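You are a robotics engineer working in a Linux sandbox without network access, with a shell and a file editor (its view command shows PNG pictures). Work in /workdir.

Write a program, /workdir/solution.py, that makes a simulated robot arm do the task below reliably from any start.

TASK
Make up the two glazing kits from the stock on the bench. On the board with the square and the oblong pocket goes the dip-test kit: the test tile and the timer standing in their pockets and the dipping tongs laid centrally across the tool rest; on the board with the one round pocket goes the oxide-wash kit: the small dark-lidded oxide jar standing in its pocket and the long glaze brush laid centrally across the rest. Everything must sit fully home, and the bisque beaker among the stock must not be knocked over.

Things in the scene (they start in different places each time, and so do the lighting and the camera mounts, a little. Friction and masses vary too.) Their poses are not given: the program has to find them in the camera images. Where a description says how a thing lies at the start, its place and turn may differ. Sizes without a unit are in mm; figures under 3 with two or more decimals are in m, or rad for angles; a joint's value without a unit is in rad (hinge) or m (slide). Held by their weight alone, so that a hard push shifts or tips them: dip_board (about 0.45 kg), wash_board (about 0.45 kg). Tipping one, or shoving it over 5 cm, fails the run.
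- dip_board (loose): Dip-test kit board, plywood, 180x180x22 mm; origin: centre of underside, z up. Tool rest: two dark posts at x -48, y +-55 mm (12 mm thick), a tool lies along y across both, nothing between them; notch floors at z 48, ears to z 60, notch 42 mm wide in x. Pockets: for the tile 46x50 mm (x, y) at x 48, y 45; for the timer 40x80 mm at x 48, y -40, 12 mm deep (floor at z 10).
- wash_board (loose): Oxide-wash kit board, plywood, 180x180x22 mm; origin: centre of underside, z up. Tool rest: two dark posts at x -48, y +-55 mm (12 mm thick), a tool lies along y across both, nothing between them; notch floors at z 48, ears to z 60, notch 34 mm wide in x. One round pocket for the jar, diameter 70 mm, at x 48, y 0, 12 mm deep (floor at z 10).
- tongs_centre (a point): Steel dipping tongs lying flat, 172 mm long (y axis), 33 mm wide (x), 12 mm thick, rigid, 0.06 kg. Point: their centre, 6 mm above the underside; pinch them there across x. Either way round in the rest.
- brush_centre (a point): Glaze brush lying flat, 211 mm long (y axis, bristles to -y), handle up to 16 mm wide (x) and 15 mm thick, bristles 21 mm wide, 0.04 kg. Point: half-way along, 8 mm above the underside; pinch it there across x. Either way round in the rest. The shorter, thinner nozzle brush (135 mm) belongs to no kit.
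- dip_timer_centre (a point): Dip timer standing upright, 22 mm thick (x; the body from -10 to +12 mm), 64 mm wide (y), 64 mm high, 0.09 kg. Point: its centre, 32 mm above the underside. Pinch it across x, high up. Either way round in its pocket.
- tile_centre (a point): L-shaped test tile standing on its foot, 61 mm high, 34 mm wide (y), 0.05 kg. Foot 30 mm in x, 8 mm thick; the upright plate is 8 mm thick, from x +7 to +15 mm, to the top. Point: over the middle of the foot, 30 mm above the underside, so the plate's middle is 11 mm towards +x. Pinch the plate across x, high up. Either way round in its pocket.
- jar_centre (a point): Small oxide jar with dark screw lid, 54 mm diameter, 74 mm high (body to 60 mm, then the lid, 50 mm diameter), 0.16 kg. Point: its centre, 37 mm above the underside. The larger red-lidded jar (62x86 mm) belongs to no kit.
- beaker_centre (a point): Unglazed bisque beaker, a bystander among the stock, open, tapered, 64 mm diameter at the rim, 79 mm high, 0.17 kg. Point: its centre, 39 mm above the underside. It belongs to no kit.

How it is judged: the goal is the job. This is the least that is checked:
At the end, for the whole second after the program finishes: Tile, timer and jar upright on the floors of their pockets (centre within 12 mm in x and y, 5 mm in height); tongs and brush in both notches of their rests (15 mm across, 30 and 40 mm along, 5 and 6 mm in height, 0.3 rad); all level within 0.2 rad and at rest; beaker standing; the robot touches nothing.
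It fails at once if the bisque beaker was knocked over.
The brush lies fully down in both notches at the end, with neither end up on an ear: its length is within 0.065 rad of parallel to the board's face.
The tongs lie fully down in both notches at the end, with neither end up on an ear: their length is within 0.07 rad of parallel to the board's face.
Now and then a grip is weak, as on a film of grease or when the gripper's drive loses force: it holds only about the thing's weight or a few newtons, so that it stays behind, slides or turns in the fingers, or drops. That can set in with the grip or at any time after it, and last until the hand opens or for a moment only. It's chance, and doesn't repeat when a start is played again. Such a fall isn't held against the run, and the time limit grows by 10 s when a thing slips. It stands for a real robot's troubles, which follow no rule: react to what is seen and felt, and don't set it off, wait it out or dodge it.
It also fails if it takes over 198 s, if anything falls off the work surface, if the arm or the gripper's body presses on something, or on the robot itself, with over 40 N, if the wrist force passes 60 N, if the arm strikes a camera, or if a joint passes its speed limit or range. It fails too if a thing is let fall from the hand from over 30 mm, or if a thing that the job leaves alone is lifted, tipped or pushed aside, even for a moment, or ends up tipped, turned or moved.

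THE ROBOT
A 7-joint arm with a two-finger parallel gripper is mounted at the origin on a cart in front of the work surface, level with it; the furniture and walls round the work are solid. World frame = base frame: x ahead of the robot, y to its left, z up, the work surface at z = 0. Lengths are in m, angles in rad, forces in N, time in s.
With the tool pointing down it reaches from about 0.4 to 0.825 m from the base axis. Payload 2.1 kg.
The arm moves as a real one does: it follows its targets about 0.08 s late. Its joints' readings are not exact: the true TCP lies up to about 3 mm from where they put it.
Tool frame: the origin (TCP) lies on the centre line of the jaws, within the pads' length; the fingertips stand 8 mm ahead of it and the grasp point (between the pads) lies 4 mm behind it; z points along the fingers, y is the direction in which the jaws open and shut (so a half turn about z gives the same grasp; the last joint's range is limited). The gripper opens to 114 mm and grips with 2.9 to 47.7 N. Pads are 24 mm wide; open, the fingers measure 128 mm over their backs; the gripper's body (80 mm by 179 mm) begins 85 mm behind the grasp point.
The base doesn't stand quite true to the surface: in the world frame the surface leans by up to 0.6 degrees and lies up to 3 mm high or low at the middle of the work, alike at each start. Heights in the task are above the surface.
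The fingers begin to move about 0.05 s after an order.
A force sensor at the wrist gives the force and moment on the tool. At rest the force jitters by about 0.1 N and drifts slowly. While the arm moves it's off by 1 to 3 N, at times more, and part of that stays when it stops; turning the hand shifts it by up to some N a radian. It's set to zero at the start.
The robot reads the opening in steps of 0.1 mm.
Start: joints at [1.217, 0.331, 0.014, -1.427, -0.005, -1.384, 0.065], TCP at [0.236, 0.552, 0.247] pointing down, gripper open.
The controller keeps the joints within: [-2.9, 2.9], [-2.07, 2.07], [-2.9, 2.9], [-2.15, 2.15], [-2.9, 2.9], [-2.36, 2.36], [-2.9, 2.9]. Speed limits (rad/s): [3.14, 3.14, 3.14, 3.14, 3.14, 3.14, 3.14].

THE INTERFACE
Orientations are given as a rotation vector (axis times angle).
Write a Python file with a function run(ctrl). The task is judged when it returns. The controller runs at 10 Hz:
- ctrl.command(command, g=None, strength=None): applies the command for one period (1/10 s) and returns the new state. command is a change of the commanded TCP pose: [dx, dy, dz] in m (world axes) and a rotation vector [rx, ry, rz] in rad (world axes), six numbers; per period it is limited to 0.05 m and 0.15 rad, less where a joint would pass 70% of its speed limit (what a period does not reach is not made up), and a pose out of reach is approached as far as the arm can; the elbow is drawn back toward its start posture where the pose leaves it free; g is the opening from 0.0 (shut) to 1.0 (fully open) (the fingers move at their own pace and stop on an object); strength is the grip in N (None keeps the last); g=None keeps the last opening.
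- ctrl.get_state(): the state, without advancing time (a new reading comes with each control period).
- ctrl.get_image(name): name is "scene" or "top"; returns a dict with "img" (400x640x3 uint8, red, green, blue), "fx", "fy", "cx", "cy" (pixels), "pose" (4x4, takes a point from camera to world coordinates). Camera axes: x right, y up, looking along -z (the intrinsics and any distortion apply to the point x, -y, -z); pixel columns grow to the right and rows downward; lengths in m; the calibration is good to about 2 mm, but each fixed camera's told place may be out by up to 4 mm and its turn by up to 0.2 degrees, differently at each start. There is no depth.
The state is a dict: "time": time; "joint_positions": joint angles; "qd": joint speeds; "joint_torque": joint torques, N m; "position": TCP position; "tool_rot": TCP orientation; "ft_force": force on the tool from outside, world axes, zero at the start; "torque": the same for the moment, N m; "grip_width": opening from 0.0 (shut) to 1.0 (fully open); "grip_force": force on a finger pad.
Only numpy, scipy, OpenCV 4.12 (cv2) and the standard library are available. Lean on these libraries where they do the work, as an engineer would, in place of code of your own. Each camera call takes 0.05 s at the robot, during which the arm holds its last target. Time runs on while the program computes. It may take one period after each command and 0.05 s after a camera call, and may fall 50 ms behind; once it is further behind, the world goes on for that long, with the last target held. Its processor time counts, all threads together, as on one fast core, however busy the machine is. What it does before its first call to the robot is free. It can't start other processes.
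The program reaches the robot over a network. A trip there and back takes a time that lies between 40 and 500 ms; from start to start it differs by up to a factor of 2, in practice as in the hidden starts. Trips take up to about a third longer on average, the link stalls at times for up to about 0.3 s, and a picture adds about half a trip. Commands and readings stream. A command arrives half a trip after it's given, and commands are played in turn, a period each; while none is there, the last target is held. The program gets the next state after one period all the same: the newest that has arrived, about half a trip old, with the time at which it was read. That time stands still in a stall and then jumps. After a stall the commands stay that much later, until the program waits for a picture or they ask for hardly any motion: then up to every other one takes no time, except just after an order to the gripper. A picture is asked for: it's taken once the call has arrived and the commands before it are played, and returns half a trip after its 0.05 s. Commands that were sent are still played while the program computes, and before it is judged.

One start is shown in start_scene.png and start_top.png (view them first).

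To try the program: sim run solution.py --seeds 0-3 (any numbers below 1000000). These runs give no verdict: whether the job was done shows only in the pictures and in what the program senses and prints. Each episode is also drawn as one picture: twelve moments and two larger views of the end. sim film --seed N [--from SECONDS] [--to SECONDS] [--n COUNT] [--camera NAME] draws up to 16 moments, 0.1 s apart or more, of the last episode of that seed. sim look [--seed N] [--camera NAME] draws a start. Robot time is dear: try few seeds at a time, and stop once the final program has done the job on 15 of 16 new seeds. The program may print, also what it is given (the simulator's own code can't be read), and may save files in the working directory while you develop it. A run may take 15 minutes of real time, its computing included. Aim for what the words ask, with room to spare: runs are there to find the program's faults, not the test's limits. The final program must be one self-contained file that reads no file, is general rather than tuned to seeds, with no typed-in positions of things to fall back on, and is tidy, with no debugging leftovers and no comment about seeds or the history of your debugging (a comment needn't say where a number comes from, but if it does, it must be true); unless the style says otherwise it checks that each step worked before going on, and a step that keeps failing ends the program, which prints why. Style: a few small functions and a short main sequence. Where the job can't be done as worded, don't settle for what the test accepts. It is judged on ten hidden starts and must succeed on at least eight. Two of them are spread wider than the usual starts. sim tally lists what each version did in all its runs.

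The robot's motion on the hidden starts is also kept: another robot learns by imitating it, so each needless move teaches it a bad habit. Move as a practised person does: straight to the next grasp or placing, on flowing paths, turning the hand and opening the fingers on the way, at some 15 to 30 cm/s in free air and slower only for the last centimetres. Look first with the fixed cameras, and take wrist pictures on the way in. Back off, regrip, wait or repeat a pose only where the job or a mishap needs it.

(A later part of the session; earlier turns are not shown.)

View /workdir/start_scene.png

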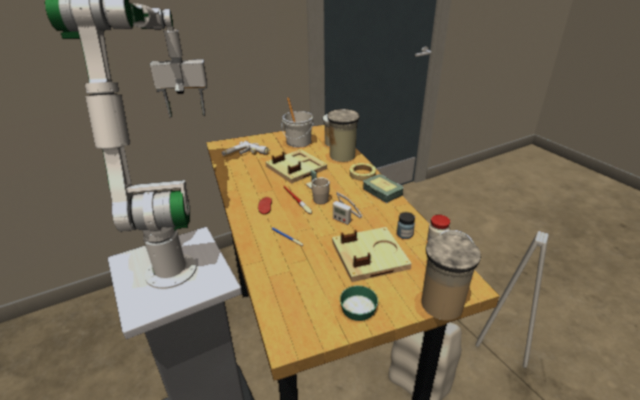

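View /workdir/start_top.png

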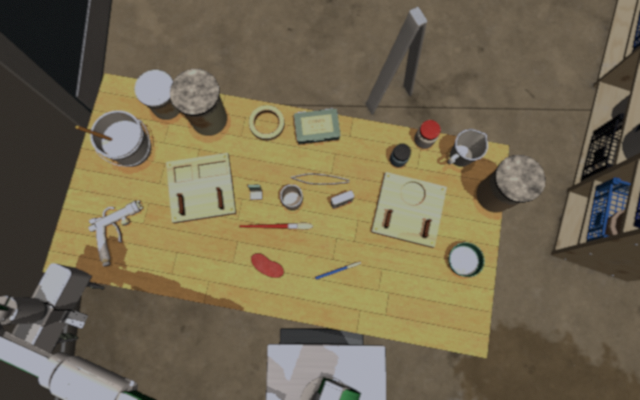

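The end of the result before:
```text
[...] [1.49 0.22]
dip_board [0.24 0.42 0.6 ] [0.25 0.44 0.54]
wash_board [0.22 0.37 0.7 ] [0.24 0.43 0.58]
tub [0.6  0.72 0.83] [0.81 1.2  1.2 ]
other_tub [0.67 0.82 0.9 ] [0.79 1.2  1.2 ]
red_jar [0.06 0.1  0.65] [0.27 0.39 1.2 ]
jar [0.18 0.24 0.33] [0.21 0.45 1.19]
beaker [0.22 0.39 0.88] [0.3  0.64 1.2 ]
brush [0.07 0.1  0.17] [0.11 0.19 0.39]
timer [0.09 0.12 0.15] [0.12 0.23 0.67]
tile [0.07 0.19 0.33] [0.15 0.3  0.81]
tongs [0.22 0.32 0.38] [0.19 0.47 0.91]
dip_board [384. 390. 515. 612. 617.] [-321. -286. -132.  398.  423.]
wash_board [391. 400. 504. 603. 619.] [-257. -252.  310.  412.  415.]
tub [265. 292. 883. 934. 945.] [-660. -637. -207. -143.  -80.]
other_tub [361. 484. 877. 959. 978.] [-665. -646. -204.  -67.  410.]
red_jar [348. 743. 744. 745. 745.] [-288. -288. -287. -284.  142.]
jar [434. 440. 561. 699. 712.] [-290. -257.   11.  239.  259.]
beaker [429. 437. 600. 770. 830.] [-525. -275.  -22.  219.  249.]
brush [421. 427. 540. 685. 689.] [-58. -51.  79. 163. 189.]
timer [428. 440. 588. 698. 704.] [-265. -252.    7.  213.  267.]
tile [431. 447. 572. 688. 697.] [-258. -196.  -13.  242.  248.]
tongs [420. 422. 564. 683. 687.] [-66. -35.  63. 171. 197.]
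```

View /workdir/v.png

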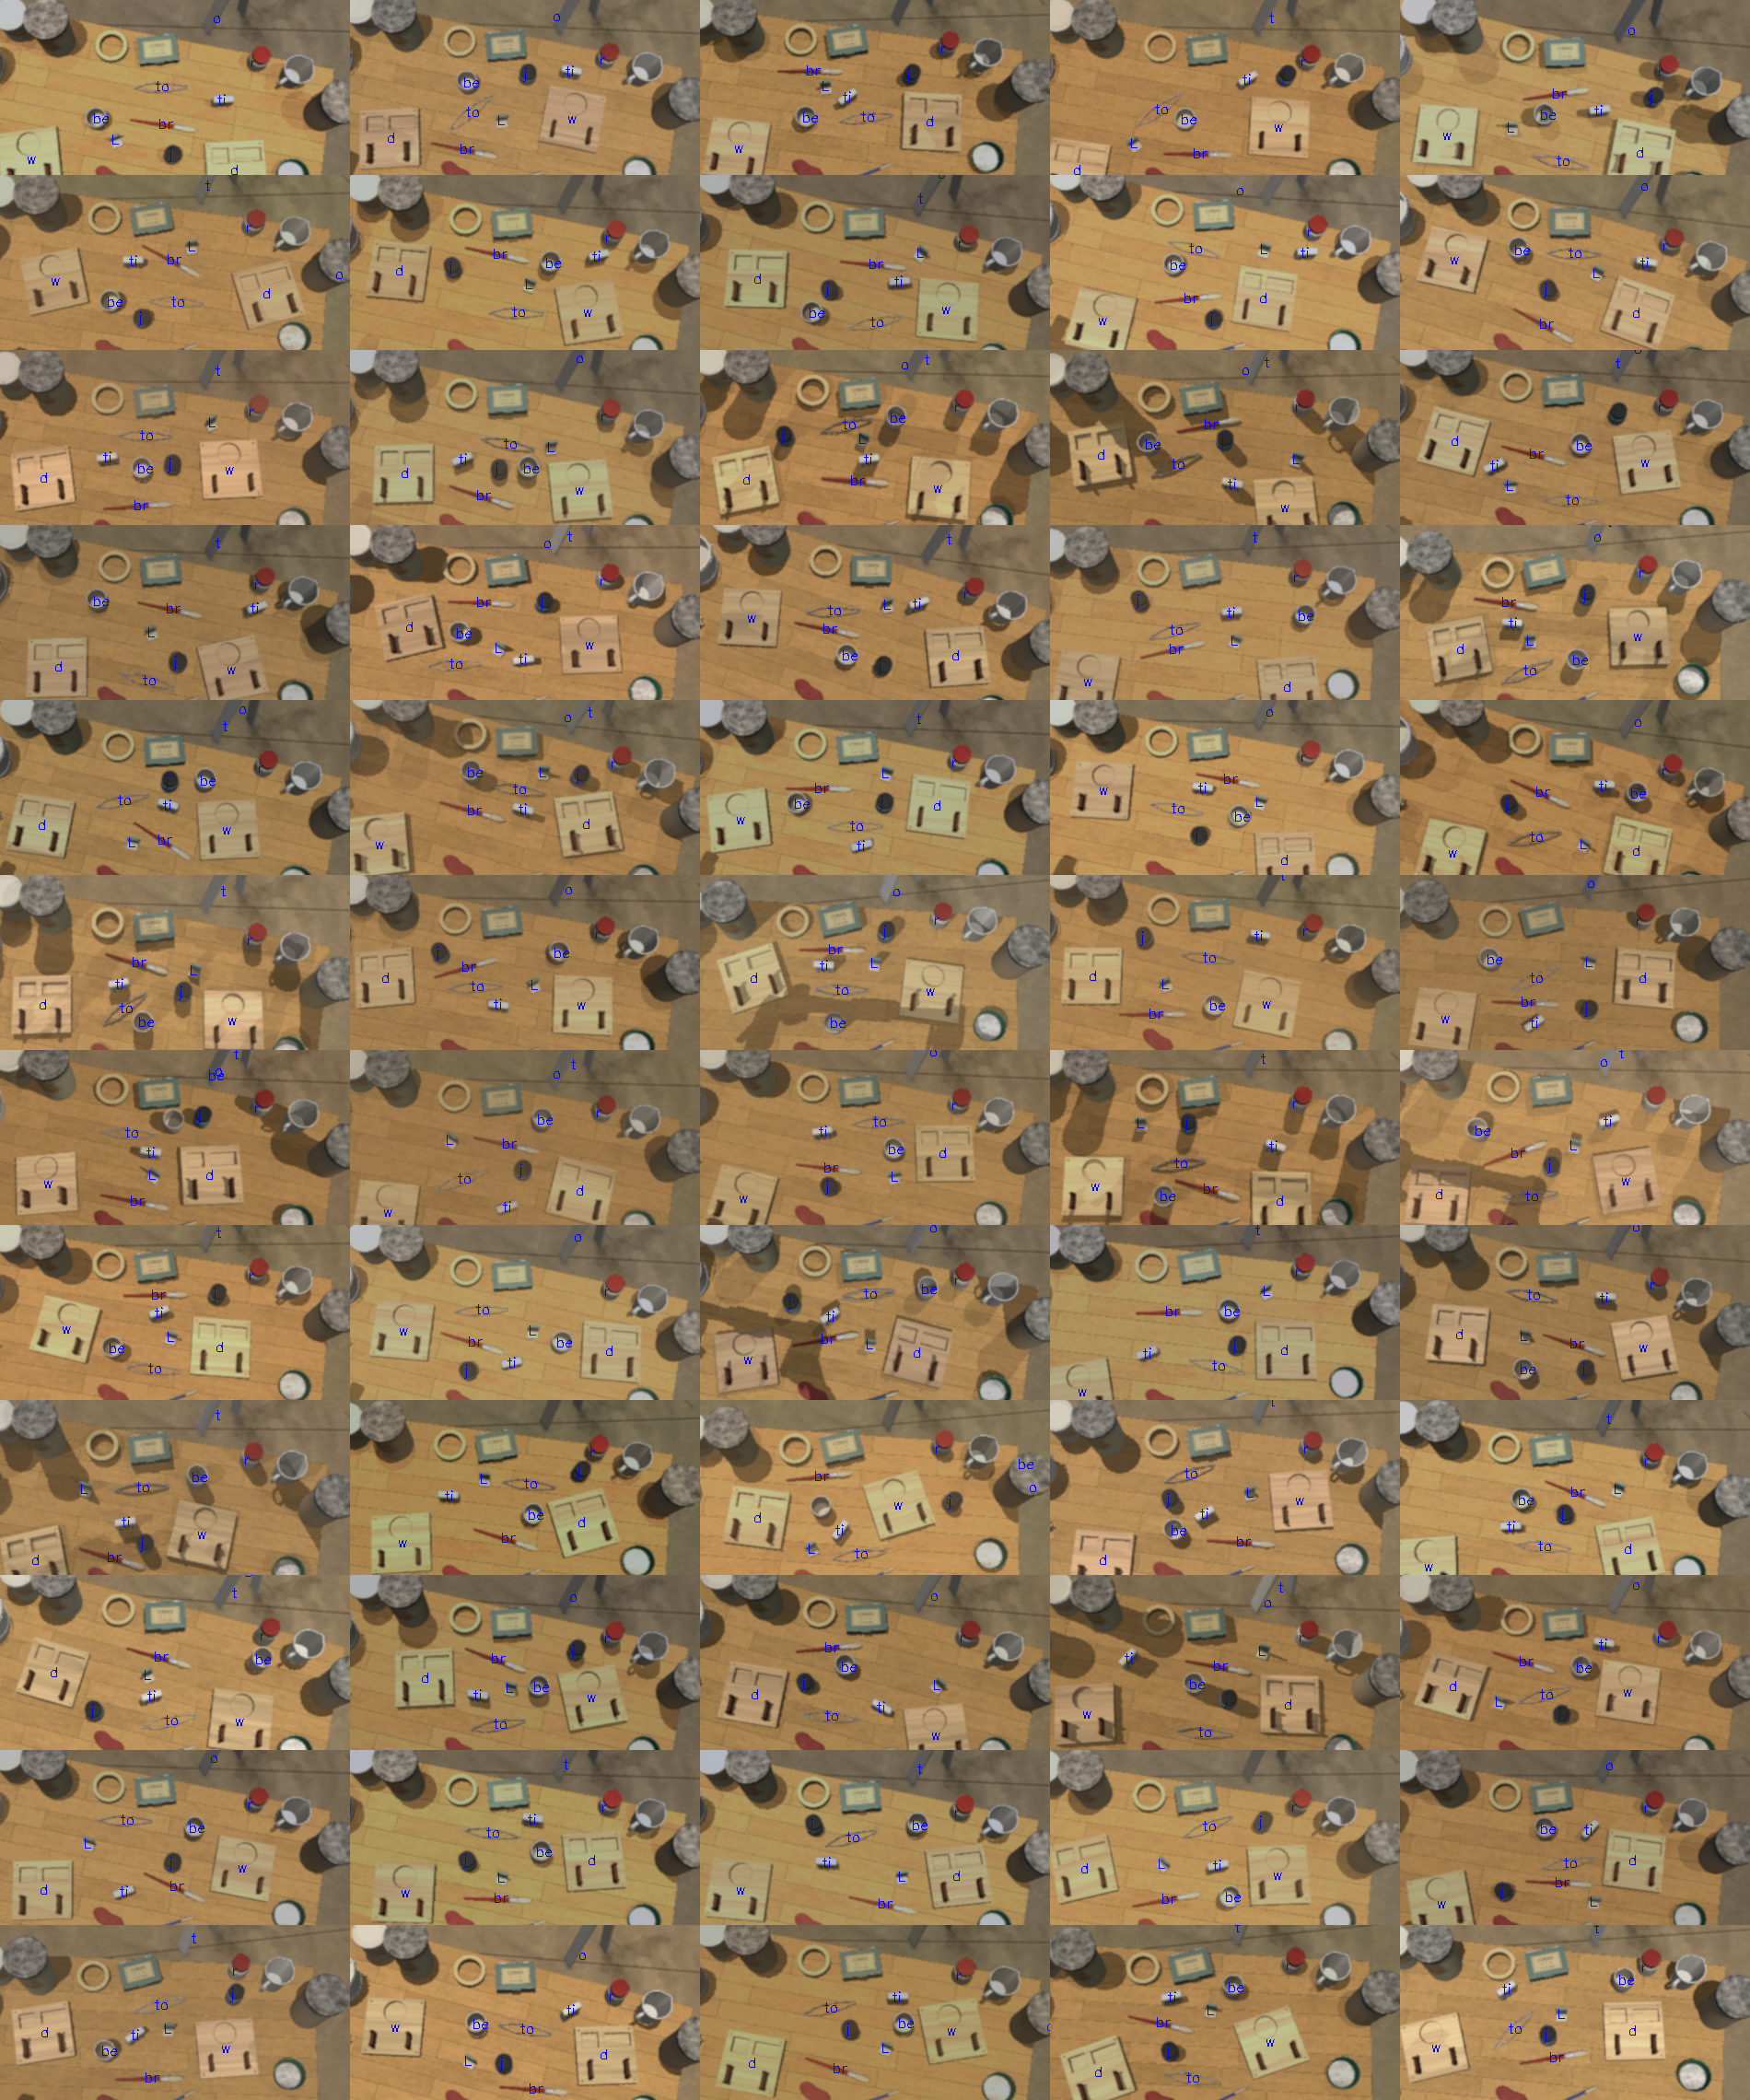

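```bash
cd /workdir; export OMP_NUM_THREADS=1 OPENBLAS_NUM_THREADS=1
PYTHONPATH=dev python - <<'E'
from ed import edit
edit(('    area, size = unshadowed(area), [fft','    spectrum ='),'''    area, size = unshadowed(area) * bench_mask(area), [fft.next_fast_len(n, True) for n in area.shape[:2]]
''',
'REACH = 0.88  # no part of the work is looked for further from the base than this\n','',
'def candidates(view','''def bench_mask(image):
    """One inside the outline of the bare wood, zero on the floor round it."""
    wood = np.uint8(np.all(np.abs(image) < (0.22, 0.15, 0.09), axis=2))
    outline = cv2.convexHull(cv2.findNonZero(cv2.morphologyEx(wood, cv2.MORPH_OPEN, np.ones((5, 5)))))
    return cv2.dilate(cv2.fillConvexPoly(np.zeros_like(wood), outline, 1), np.ones((13, 13)))[..., None]


def candidates(view''',
'def locate_boards','''def locate_tubs(views):
    """Find the two tall tubs by their mottled grey lids."""
    top, (radius, _, height) = views[0], TUB.points.max(0)
    corner, area = top.window(grid(*AREA.T, [height]), 0)
    speckle = np.abs(cv2.GaussianBlur(area[..., 0], (0, 0), 0.7) - cv2.medianBlur(area[..., 0], 5))
    speckle = np.minimum(*(np.abs(cv2.morphologyEx(area[..., 0], cv2.MORPH_GRADIENT, np.ones(size))) for size in ((1, 7), (7, 1))))
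    mottled = np.float32((speckle > 0.07) & (area[..., 2] > 0.28) & (area[..., 0] < 0.1))
    size = int(np.ptp(top.project(ring(radius, height, AREA[:, 0].mean()))[:, 0])) | 1
    score = cv2.filter2D(mottled, -1, cv2.getStructuringElement(cv2.MORPH_ELLIPSE, (size, size)))
    for name in CLUTTER[:2]:
        at = cv2.minMaxLoc(score)[3]
        cv2.circle(score, at, size, 0, -1)
        yield name, fit([top], name, resting(name, frame(top.point_at(corner + at, height))), {})


def locate_boards''',
'    speckle = np.abs(cv2.GaussianBlur(area[..., 0], (0, 0), 0.7) - cv2.medianBlur(area[..., 0], 5))\n','',
'np.abs(cv2.morphologyEx(area[..., 0], cv2.MORPH_GRADIENT, np.ones(size))) for size in','cv2.morphologyEx(area[..., 0], cv2.MORPH_GRADIENT, np.ones(n)) for n in',
'world = locate_boards(views)','world = locate_boards(views) | dict(locate_tubs(views))')
edit("    ims=[o[3] for o in out][-60:]","    out.sort(key=lambda o:max(np.mean(m) for n,m in o[0].items() if n not in CLUTTER))\n    ims=[o[3] for o in out][-60:]","    hand=np.array([.236","    cv2.putText(im,str(s),(155,95),0,.5,(0,0,255),2)\n    hand=np.array([.236",f='dev/t3.py')
E
python dev/t3.py
```

View /workdir/v.png

```text
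25 299 jar 0.6 w54+28 y-0.5>-0.4 h100 | brush 0.6 w15+28 y-0.1>0.1 h106 | tongs 0.6 w33+28 y0.2>-0.1 h94 | timer 1.2 w64+28 y-1.7>-1.6 h55 | tile 1.3 w34+28 y-1.5>-1.6 h100
30 251 jar 0.7 w54+28 y-0.5>-0.7 h55 | tongs 0.5 w33+28 y-0.0>0.0 h94 | brush 0.4 w15+28 y0.3>-0.2 h91 | tile 1.0 w34+28 y-1.6>-1.5 h55 | timer 1.0 w64+28 y-1.7>-1.5 h55
100 cannot see the beaker
105 248 brush 0.7 w15+28 y-0.1>0.0 h91 | jar 0.3 w54+28 y-0.0>0.0 h55 | tongs 0.5 w33+28 y0.1>0.0 h94 | timer 0.4 w22+28 y0.5>0.0 h55 | tile 0.8 w8+28 y-0.6>-3.1 h100
106 cannot see both boards
45 298 jar 0.8 w54+28 y-0.5>-0.5 h55 | brush 0.5 w15+28 y0.2>0.0 h106 | tongs 0.6 w33+28 y0.4>0.2 h94 | timer 1.3 w64+28 y-1.8>-1.4 h100 | tile 1.5 w34+28 y-1.9>-1.4 h100
47 235 brush 0.7 w15+28 y-0.2>0.2 h91 | jar 0.3 w54+28 y0.3>0.4 h55 | tongs 0.5 w33+28 y0.0>-0.2 h94 | timer 0.5 w22+28 y0.5>-0.2 h55 | tile 1.1 w34+28 y-1.4>-1.8 h100
69 276 jar 0.7 w54+28 y-0.5>-0.6 h85 | tile 0.4 w8+28 y0.5>0.1 h85 | brush 0.6 w15+28 y0.3>-0.0 h91 | tongs 0.5 w33+28 y0.1>0.1 h94 | timer 1.3 w64+28 y-1.7>-1.5 h55
70 242 tongs 0.9 w33+28 y-0.1>0.2 h94 | brush 0.5 w15+28 y-0.1>-0.2 h91 | jar 0.3 w54+28 y-0.3>-0.5 h55 | tile 1.0 w34+28 y-1.8>-1.3 h85 | timer 1.0 w64+28 y-1.7>-1.3 h55
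34 250 tongs 0.6 w33+28 y0.2>0.1 h94 | brush 0.3 w15+28 y0.2>0.2 h91 | jar 0.4 w54+28 y-0.8>-0.6 h55 | timer 1.0 w64+28 y-1.6>-1.5 h55 | tile 1.5 w34+28 y-2.0>-1.5 h100
36 294 jar 0.6 w54+28 y-0.5>-0.3 h55 | tongs 0.4 w33+28 y0.0>-0.0 h94 | brush 0.5 w15+28 y-0.2>0.2 h106 | tile 1.1 w34+28 y-1.9>-1.6 h55 | timer 1.6 w64+28 y-1.3>-1.6 h100
10 264 jar 0.8 w54+28 y-0.5>-0.4 h55 | brush 0.5 w15+28 y-0.7>0.2 h91 | tongs 0.6 w33+28 y0.3>-0.2 h94 | timer 1.1 w64+28 y-1.5>-1.7 h55 | tile 1.2 w34+28 y-1.9>-1.7 h100
50 248 tongs 0.7 w33+28 y0.1>0.2 h94 | brush 0.4 w15+28 y-0.0>0.0 h91 | jar 0.3 w54+28 y0.0>0.0 h55 | tile 0.8 w8+28 y-0.6>-2.9 h100 | timer 1.3 w64+28 y-1.4>-1.3 h55
75 272 brush 0.7 w15+28 y0.4>0.2 h91 | jar 0.3 w54+28 y0.5>0.7 h55 | tongs 0.5 w33+28 y-0.0>0.1 h94 | timer 1.2 w64+28 y-0.9>-1.5 h55 | tile 1.3 w34+28 y-1.7>-1.5 h100
121 243 brush 0.6 w15+28 y-0.1>-0.1 h91 | jar 0.3 w54+28 y0.5>0.5 h55 | tongs 0.4 w33+28 y0.1>0.0 h94 | timer 1.1 w64+28 y-1.1>-1.5 h55 | tile 1.1 w34+28 y-1.8>-1.5 h100
[1.31 0.21]
dip_board [0.21 0.41 0.73] [0.25 0.43 0.56]
wash_board [0.21 0.38 0.7 ] [0.22 0.45 0.62]
tub [0.19 0.27 0.48] [0.35 0.5  1.2 ]
other_tub [0.14 0.21 0.31] [0.32 0.44 1.14]
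red_jar [0.07 0.1  0.7 ] [0.2  0.35 1.2 ]
jar [0.18 0.24 0.37] [0.21 0.43 1.17]
beaker [0.22 0.39 0.85] [0.28 0.55 0.98]
brush [0.07 0.1  0.58] [0.11 0.19 0.57]
timer [0.09 0.12 0.15] [0.12 0.22 0.7 ]
tile [0.08 0.19 0.33] [0.15 0.29 0.98]
tongs [0.22 0.3  0.51] [0.19 0.44 1.2 ]
dip_board [384. 392. 511. 614. 617.] [-321. -285. -160.  398.  423.]
wash_board [391. 399. 504. 605. 619.] [-312. -283.  293.  412.  415.]
tub [577. 578. 803. 804. 804.] [-488. -487.  358.  359.  360.]
other_tub [574. 576. 578. 803. 803.] [-489. -488. -486.  358.  359.]
red_jar [355. 742. 744. 745. 746.] [-288. -288. -286. -285.  157.]
jar [426. 439. 564. 692. 712.] [-261. -244.   18.  236.  259.]
beaker [429. 438. 607. 705. 838.] [-411. -347.    4.  248.  413.]
brush [421. 429. 545. 685. 697.] [-71. -51.  76. 182. 192.]
timer [428. 440. 589. 699. 710.] [-265. -252.  -14.  233.  267.]
tile [431. 447. 587. 686. 697.] [-286. -257.   -1.  251.  267.]
tongs [421. 426. 563. 682. 687.] [-66. -41.  56. 189. 201.]
```

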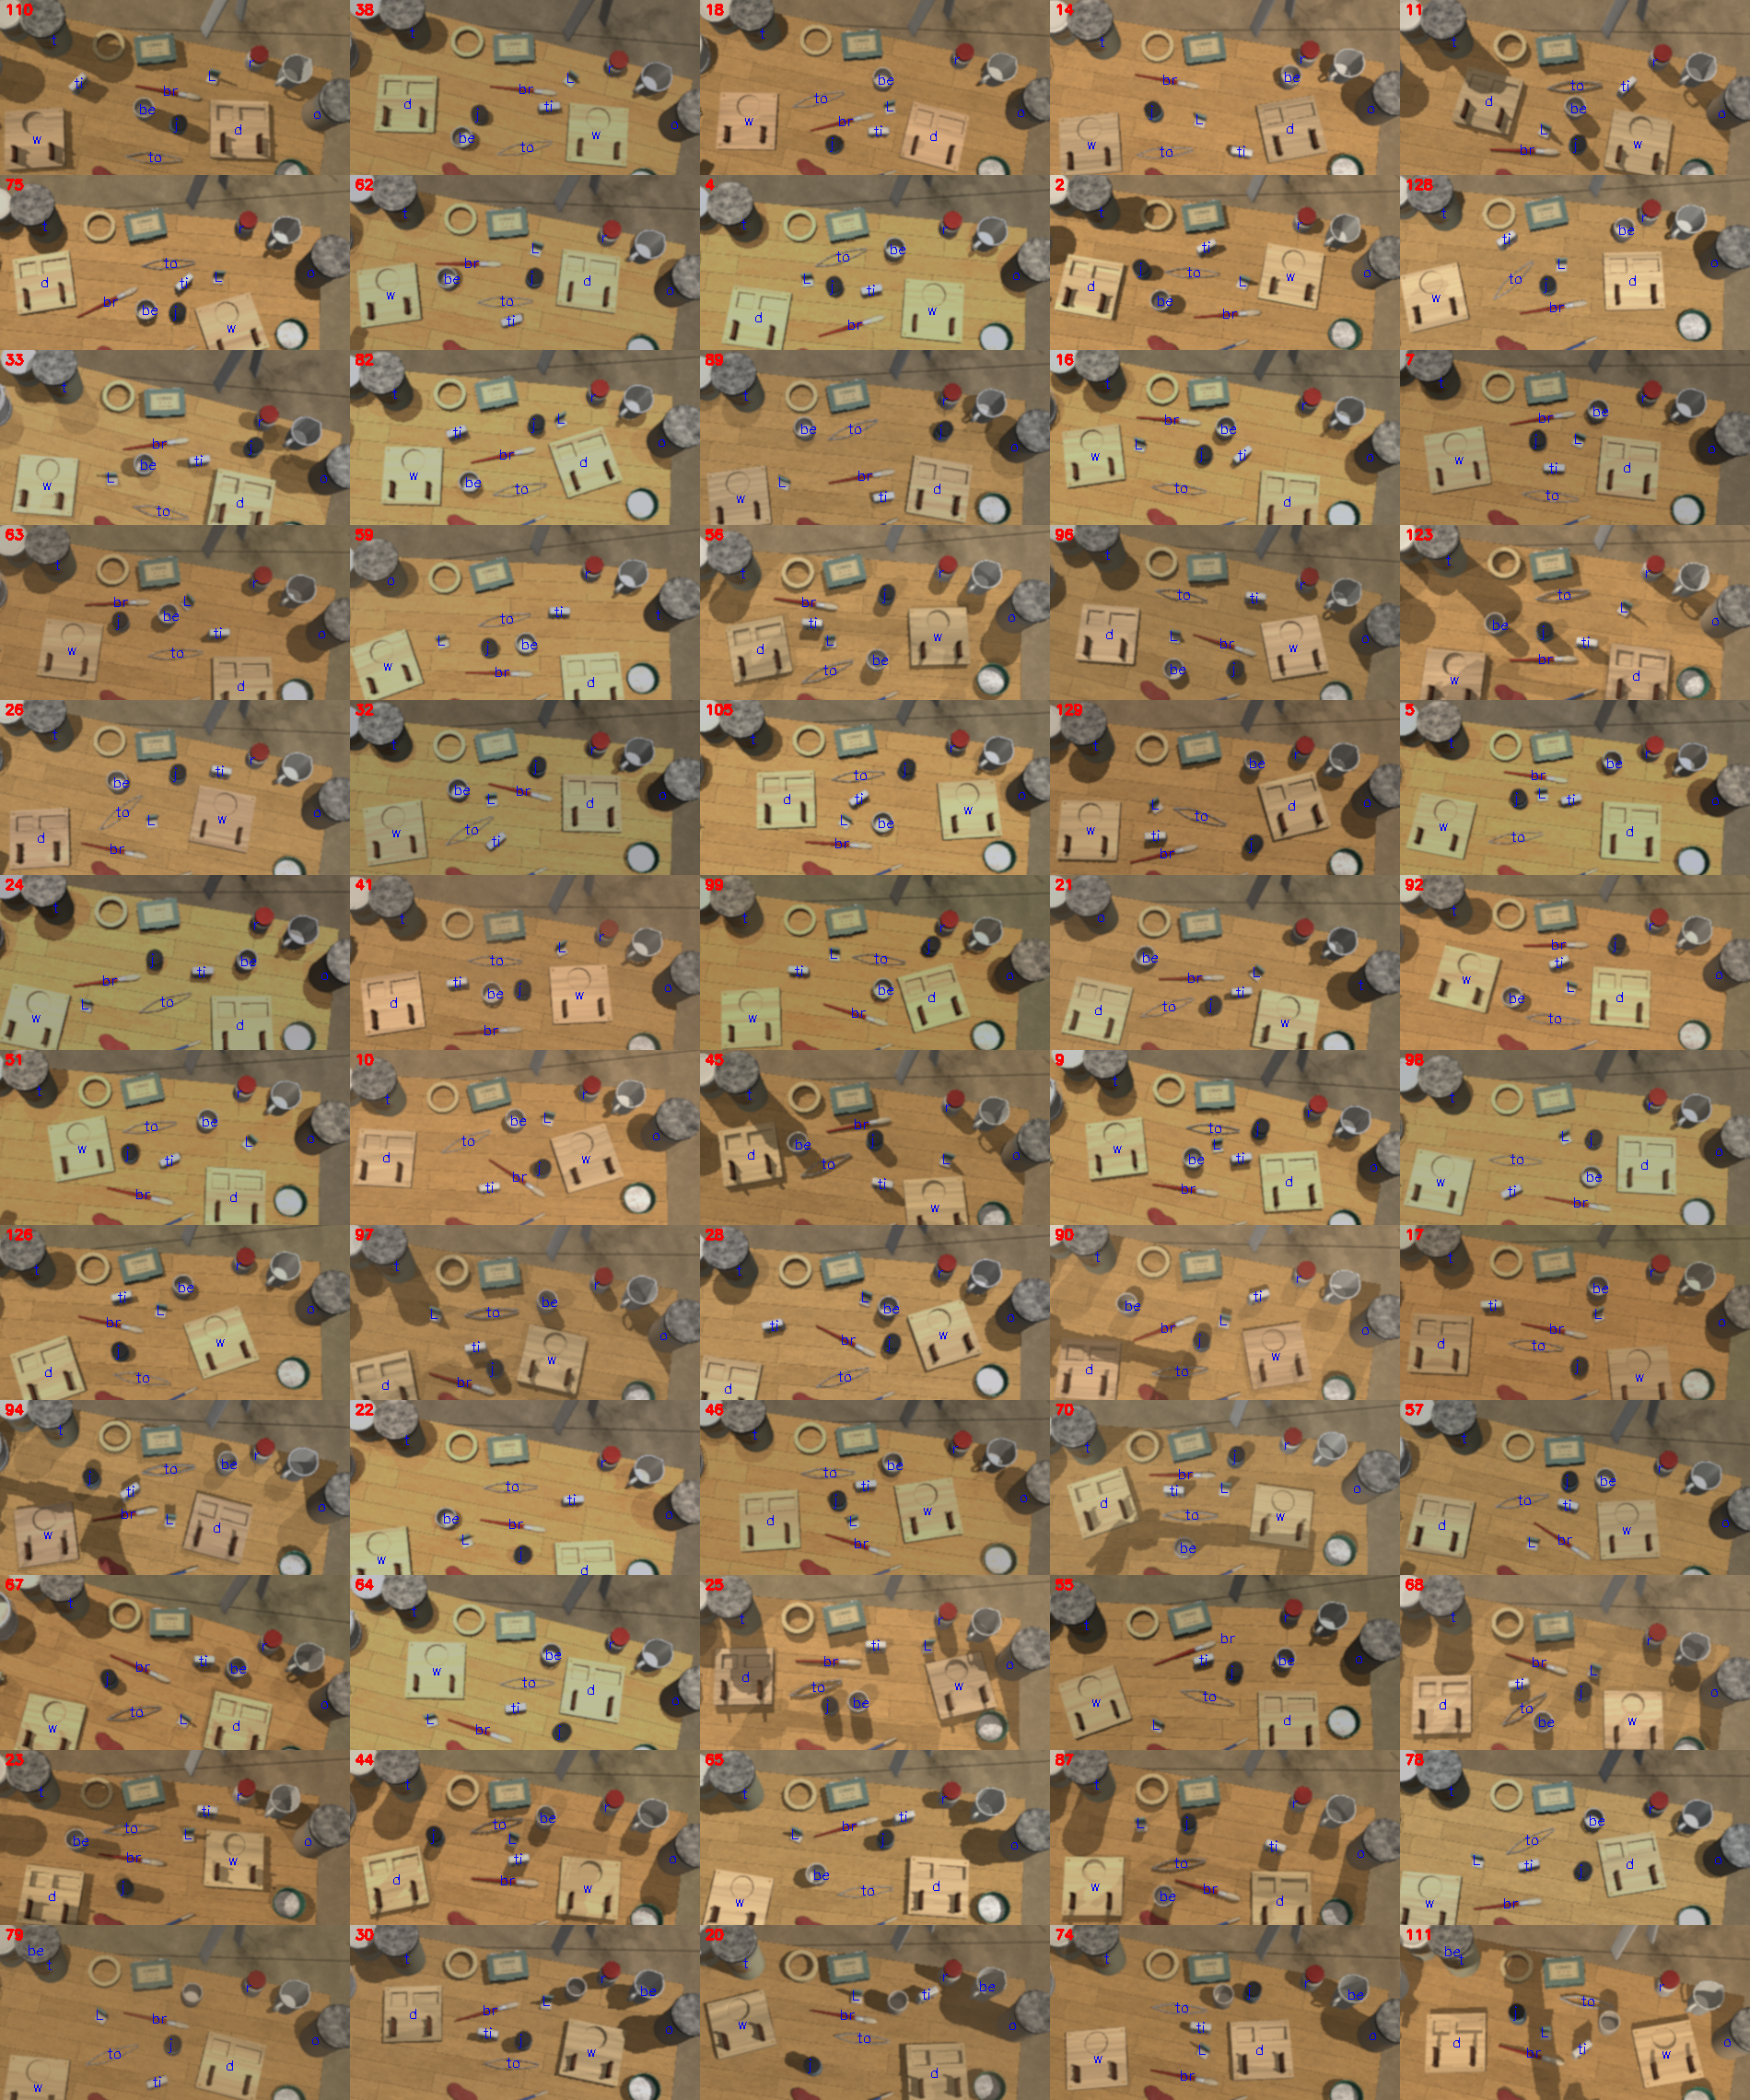

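```bash
cd /workdir; export OMP_NUM_THREADS=1 OPENBLAS_NUM_THREADS=1
PYTHONPATH=dev python - <<'E'
from ed import edit
edit('def candidates(view, name, stances, count):','def candidates(view, name, stances, count, known):',
'''    spectrum =''','''    for other, pose in known.items():
        outline = cv2.convexHull(np.int32(view.project(apply(pose, SHAPES[other].points)) - corner + 0.5))
        cv2.fillConvexPoly(area, outline, (0, 0, 0))
    spectrum =''',
'"""The poses on the bench that best match the view: `count` different places for each stance."""','"""For each stance, the `count` poses on the bench that best match what the known things leave unexplained."""',
'''candidates(views[0], name, UPRIGHT, 5)
               if all(np.linalg.norm((pose - other)[:2, 3]) > 0.03 for other in world.values())]''','candidates(views[0], name, UPRIGHT, 12 if name == "beaker" else 4, world)]',
'UPRIGHT, 4)]','UPRIGHT, 4, {})]',
'FALLEN.get(name, []), 8)','FALLEN.get(name, []), 8, known)',
'    for pose in candidates(top,','    known = {other: pose for other, pose in world.items() if other not in (name, *BOARDS)}\n    for pose in candidates(top,',
"> radius for other in kept","> apart for other in kept",
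"        found, kept = [], []","        found, kept, apart = [], [], 0.12 if name in BOARDS else 0.04",
'cv2.circle(match, at, min(near.shape) // 2, -9, -1)','cv2.circle(match, at, min(near.shape) // 2, -9, -1)',
'[(ring(22, -33), BISQUE)]','[(ring(22, -33), STEEL)]',
'''    "timer": Shape(timer()),
''','','    "brush": Shape(rod','    "timer": Shape(timer()),\n    "brush": Shape(rod')
E
python dev/t3.py | grep -v '|'; python -c "
import cv2,numpy as np
S=[106,100,52,58,76,77,86,117,111];im=[cv2.imread(f'look/top_{s}.png') for s in S]+[cv2.imread(f'look/scene_{s}.png') for s in (106,52,58)]
cv2.imwrite('v2.png',np.vstack([np.hstack(im[i*3:i*3+3]) for i in range(4)]))"
```

View /workdir/v2.png

```text
106 cannot see both boards
111 cannot see the beaker
[1.39 0.22]
dip_board [0.21 0.41 0.73] [0.25 0.43 0.56]
wash_board [0.21 0.38 0.7 ] [0.22 0.45 0.62]
tub [0.19 0.27 0.48] [0.35 0.5  1.2 ]
other_tub [0.14 0.21 0.31] [0.32 0.42 0.88]
red_jar [0.07 0.1  0.7 ] [0.19 0.35 1.2 ]
jar [0.18 0.24 0.91] [0.21 0.41 1.17]
beaker [0.27 0.35 0.82] [0.28 0.57 0.99]
timer [0.09 0.12 0.15] [0.12 0.22 0.73]
brush [0.07 0.1  0.17] [0.11 0.18 0.39]
tile [0.08 0.19 0.56] [0.15 0.29 0.78]
tongs [0.22 0.3  0.4 ] [0.19 0.44 0.91]
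dip_board [384. 392. 511. 614. 617.] [-321. -285. -160.  398.  423.]
wash_board [391. 399. 504. 605. 619.] [-312. -266.  293.  412.  415.]
tub [577. 578. 803. 804. 804.] [-488. -487.  358.  359.  360.]
other_tub [574. 576. 578. 803. 803.] [-489. -488. -486.  358.  359.]
red_jar [355. 742. 744. 745. 745.] [-288. -288. -286. -285.  157.]
jar [426. 439. 564. 699. 712.] [-421. -258.    6.  236.  259.]
beaker [429. 438. 603. 699. 707.] [-411. -335.   -7.  222.  249.]
timer [428. 440. 589. 699. 710.] [-265. -252.   -4.  233.  267.]
brush [421. 429. 547. 685. 689.] [-58. -49.  76. 182. 192.]
tile [431. 447. 587. 688. 754.] [-408. -273.   -3.  251.  267.]
tongs [421. 425. 563. 681. 687.] [-66. -35.  56. 189. 201.]
```

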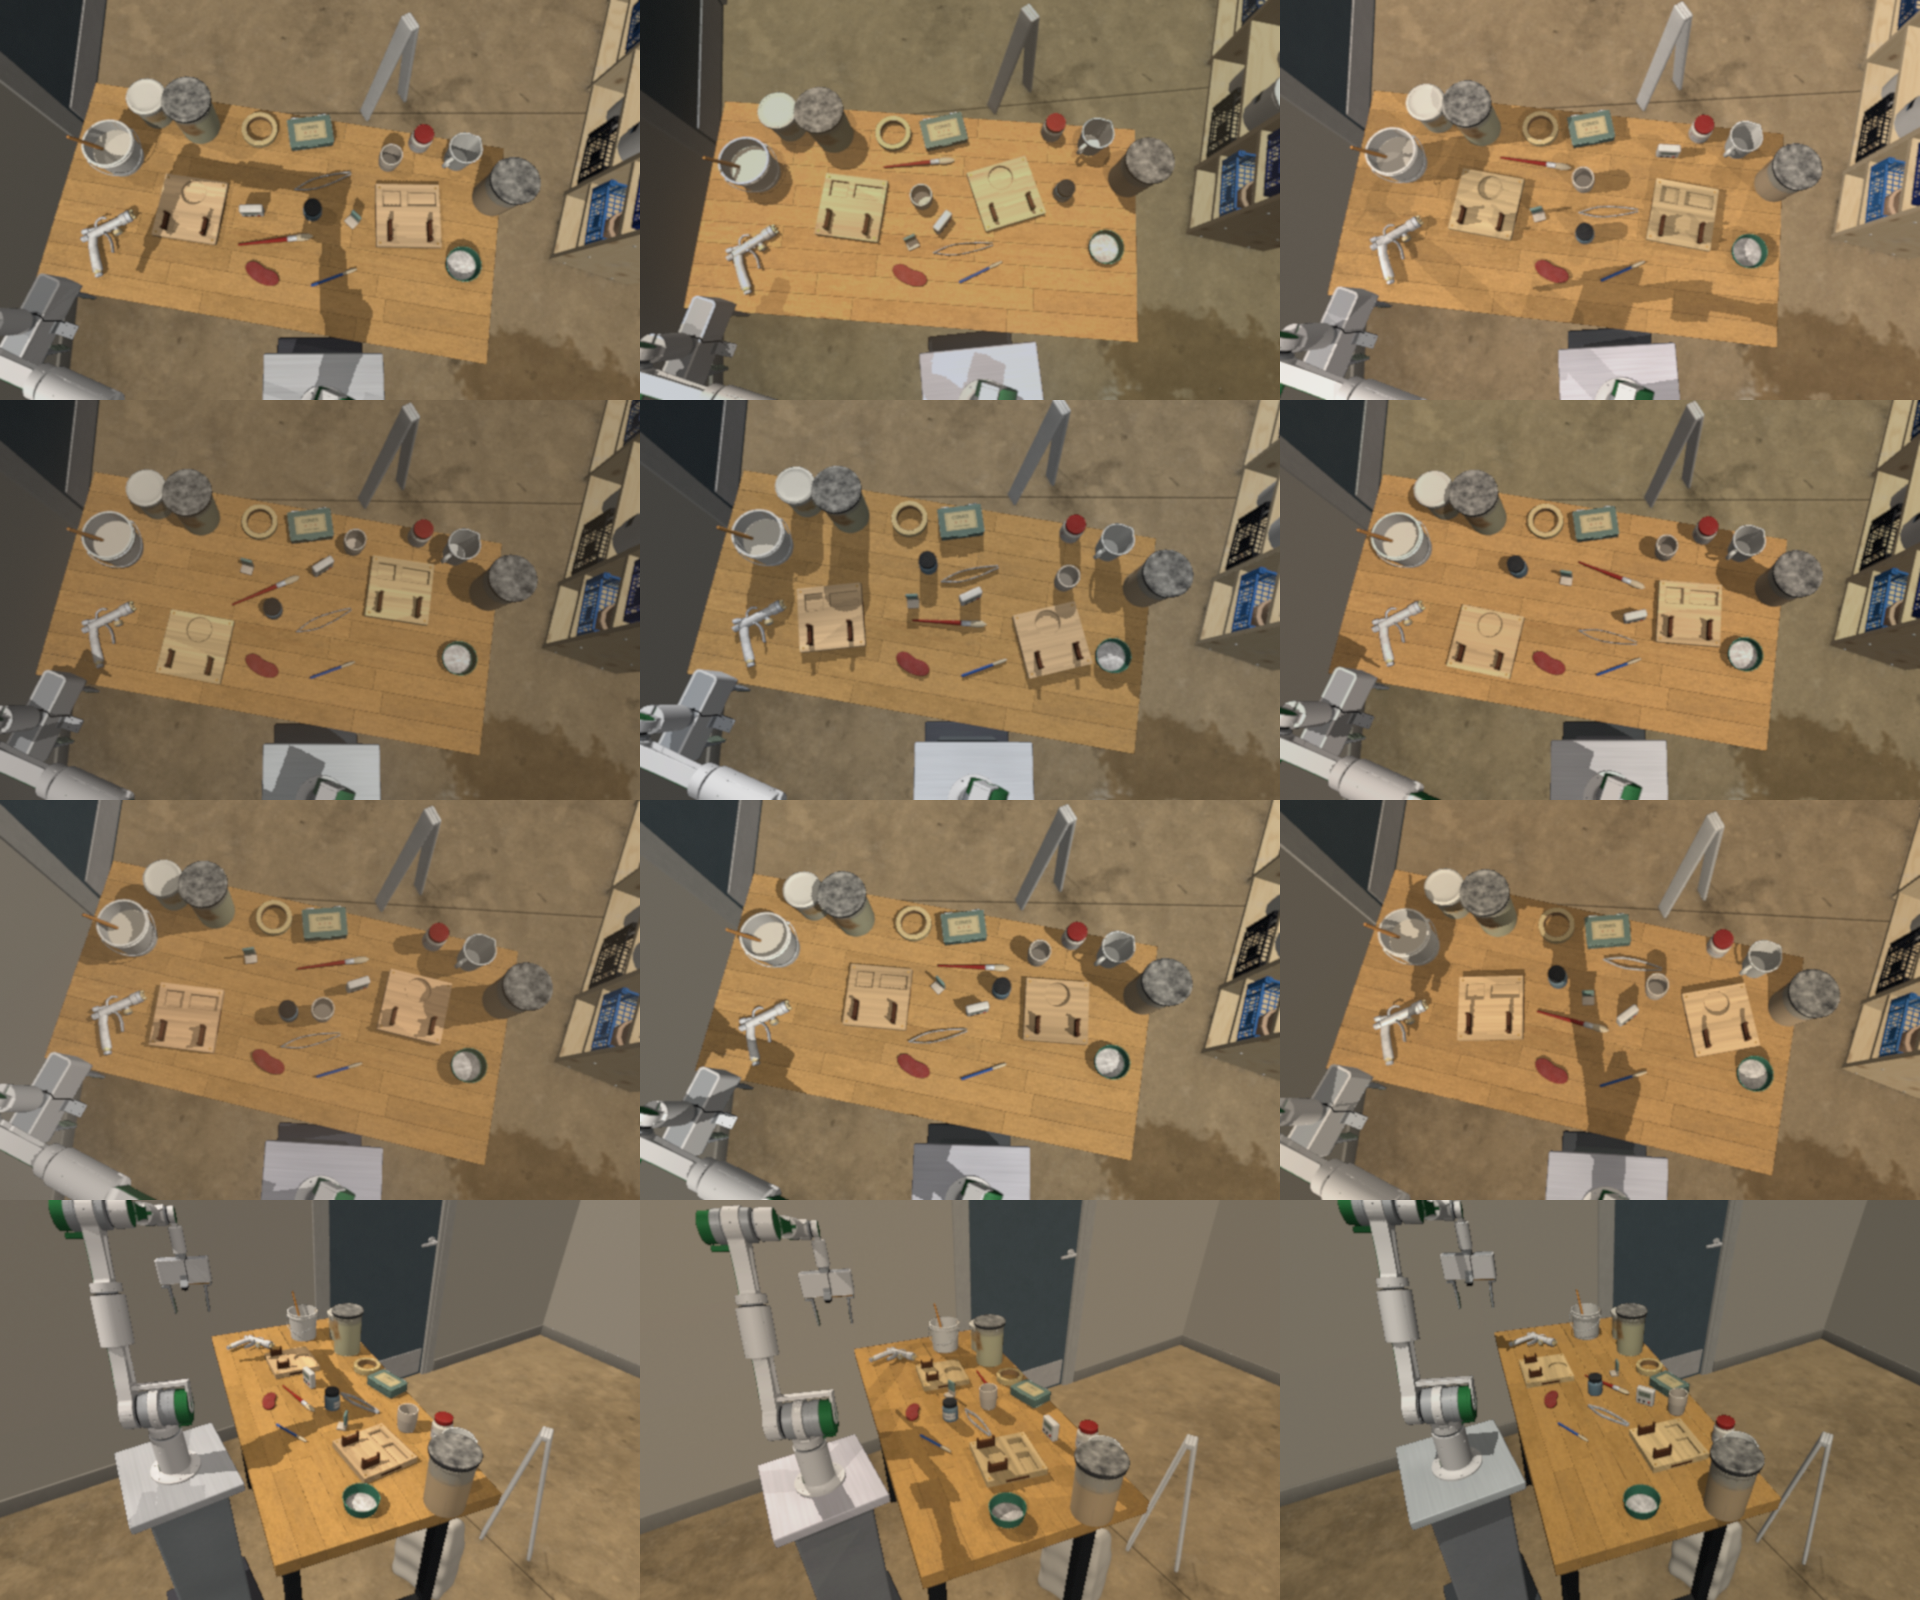

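```bash
cd /workdir; export OMP_NUM_THREADS=1 OPENBLAS_NUM_THREADS=1
PYTHONPATH=dev python - <<'E'
from ed import edit
edit(('        turns = 1 if shape','            patch = Patch'),'''        if shape.round_about == 2 and not any(stance):  # a turn changes nothing, but the angle of view does
            trials = [(y, 0.0) for y in np.linspace(-0.36, 0.36, 5)]
        else:
            trials = [(0.0, yaw) for yaw in np.arange(0, 2 * np.pi, 0.0105 / min(radius, 0.085))]
        found, kept, apart = [], [], 0.12 if name in BOARDS else 0.04
        for y, yaw in trials:
            pose = resting(name, frame((AREA[:, 0].mean(), y, 0), yaw * UP) @ frame(turn=stance))
''',
('            model = unshadowed(soften','            for _ in range(count)'),'''            near = np.float32(patch.telling(labels))
            match = likeness(spectrum, size, unshadowed(soften(palette.take(labels, axis=0))), near)
            match = match[:area.shape[0] - near.shape[0], :area.shape[1] - near.shape[1]].copy()
''',
'def candidates(','''def likeness(spectrum, size, model, near):
    """One minus the misfit of a drawing at every place in a picture, from the picture's and its square's spectra."""
    model = (model - EVEN * model[near > 0].mean(0)) * near[..., None]
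    kernel = fft.fft(fft.rfft(np.dstack([2 * model, -near]).transpose(2, 0, 1), size[1]), size[0], axis=1).conj()
    sums = fft.irfft2(spectrum[:3] * kernel[3], size)
    match = fft.irfft2((spectrum * kernel).sum(0), size) + EVEN * (sums ** 2).sum(0) / near.sum()
    return match / (model ** 2).sum()


def candidates(''',
'0.8 * (d.sum(0) ** 2).sum() / (len(d) + 1)  # an even offset counts little','EVEN * (d.sum(0) ** 2).sum() / (len(d) + 1)',
'POOR_FIT = 0.6\n','EVEN = 0.8  # share of an even colour offset that is forgiven in a misfit\nPOOR_FIT = 0.7\n',
'12 if name == "beaker" else 4','8 if name == "beaker" else 4')
edit("    hand=np.array([.236","    for n in W:\n        if M[n][0]>.5:print(s,n,np.round(M[n],2),W[n][:2,3].round(2))\n    hand=np.array([.236",f='dev/t3.py')
E
python dev/t3.py | grep -v '|'
```

```text
25 dip_board [0.54 0.36] [0.61 0.36]
30 beaker [0.82 0.5 ] [ 0.69 -0.4 ]
87 wash_board [0.7  0.58] [0.47 0.36]
90 dip_board [0.55 0.4 ] [0.44 0.36]
126 wash_board [0.51 0.42] [ 0.5  -0.19]
65 dip_board [0.51 0.33] [ 0.46 -0.23]
65 beaker [0.78 0.5 ] [ 0.69 -0.4 ]
100 cannot see the beaker
106 cannot see both boards
20 jar [0.95 0.5 ] [ 0.71 -0.42]
20 beaker [0.68 0.5 ] [ 0.68 -0.37]
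22 wash_board [0.52 0.46] [0.41 0.42]
22 red_jar [0.64 0.81] [0.76 0.18]
23 cannot see both boards
67 wash_board [0.55 0.46] [0.39 0.35]
68 wash_board [0.63 0.54] [ 0.48 -0.22]
111 cannot see the beaker
45 dip_board [0.6  0.31] [0.6  0.35]
74 beaker [0.82 0.5 ] [ 0.69 -0.41]
[1.65 0.23]
dip_board [0.21 0.4  0.6 ] [0.25 0.42 0.56]
wash_board [0.21 0.37 0.7 ] [0.22 0.45 0.62]
tub [0.19 0.27 0.48] [0.35 0.5  1.2 ]
other_tub [0.14 0.21 0.31] [0.32 0.43 0.87]
red_jar [0.07 0.1  0.64] [0.18 0.33 0.81]
jar [0.18 0.24 0.95] [0.21 0.41 1.17]
beaker [0.27 0.35 0.82] [0.27 0.55 0.99]
timer [0.09 0.12 0.16] [0.12 0.21 0.71]
brush [0.07 0.1  0.17] [0.11 0.18 0.38]
tile [0.08 0.18 0.32] [0.14 0.29 0.97]
tongs [0.23 0.3  0.39] [0.19 0.44 0.92]
dip_board [384. 392. 511. 614. 617.] [-321. -285. -182.  398.  423.]
wash_board [391. 399. 502. 605. 619.] [-312. -267.  303.  412.  415.]
tub [577. 578. 803. 804. 804.] [-488. -487.  358.  359.  360.]
other_tub [574. 576. 578. 803. 803.] [-489. -488. -486.  358.  359.]
red_jar [742. 743. 744. 745. 764.] [-288. -288. -286. -285.  177.]
jar [426. 439. 566. 700. 712.] [-421. -254.    6.  236.  259.]
beaker [429. 438. 607. 699. 708.] [-406. -387.  -22.  215.  249.]
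timer [429. 439. 588. 701. 708.] [-265. -253.   -4.  234.  265.]
brush [421. 429. 545. 684. 689.] [-58. -49.  73. 183. 192.]
tile [431. 447. 587. 686. 697.] [-286. -257.   -1.  251.  267.]
tongs [421. 426. 563. 681. 687.] [-66. -35.  56. 190. 201.]
```

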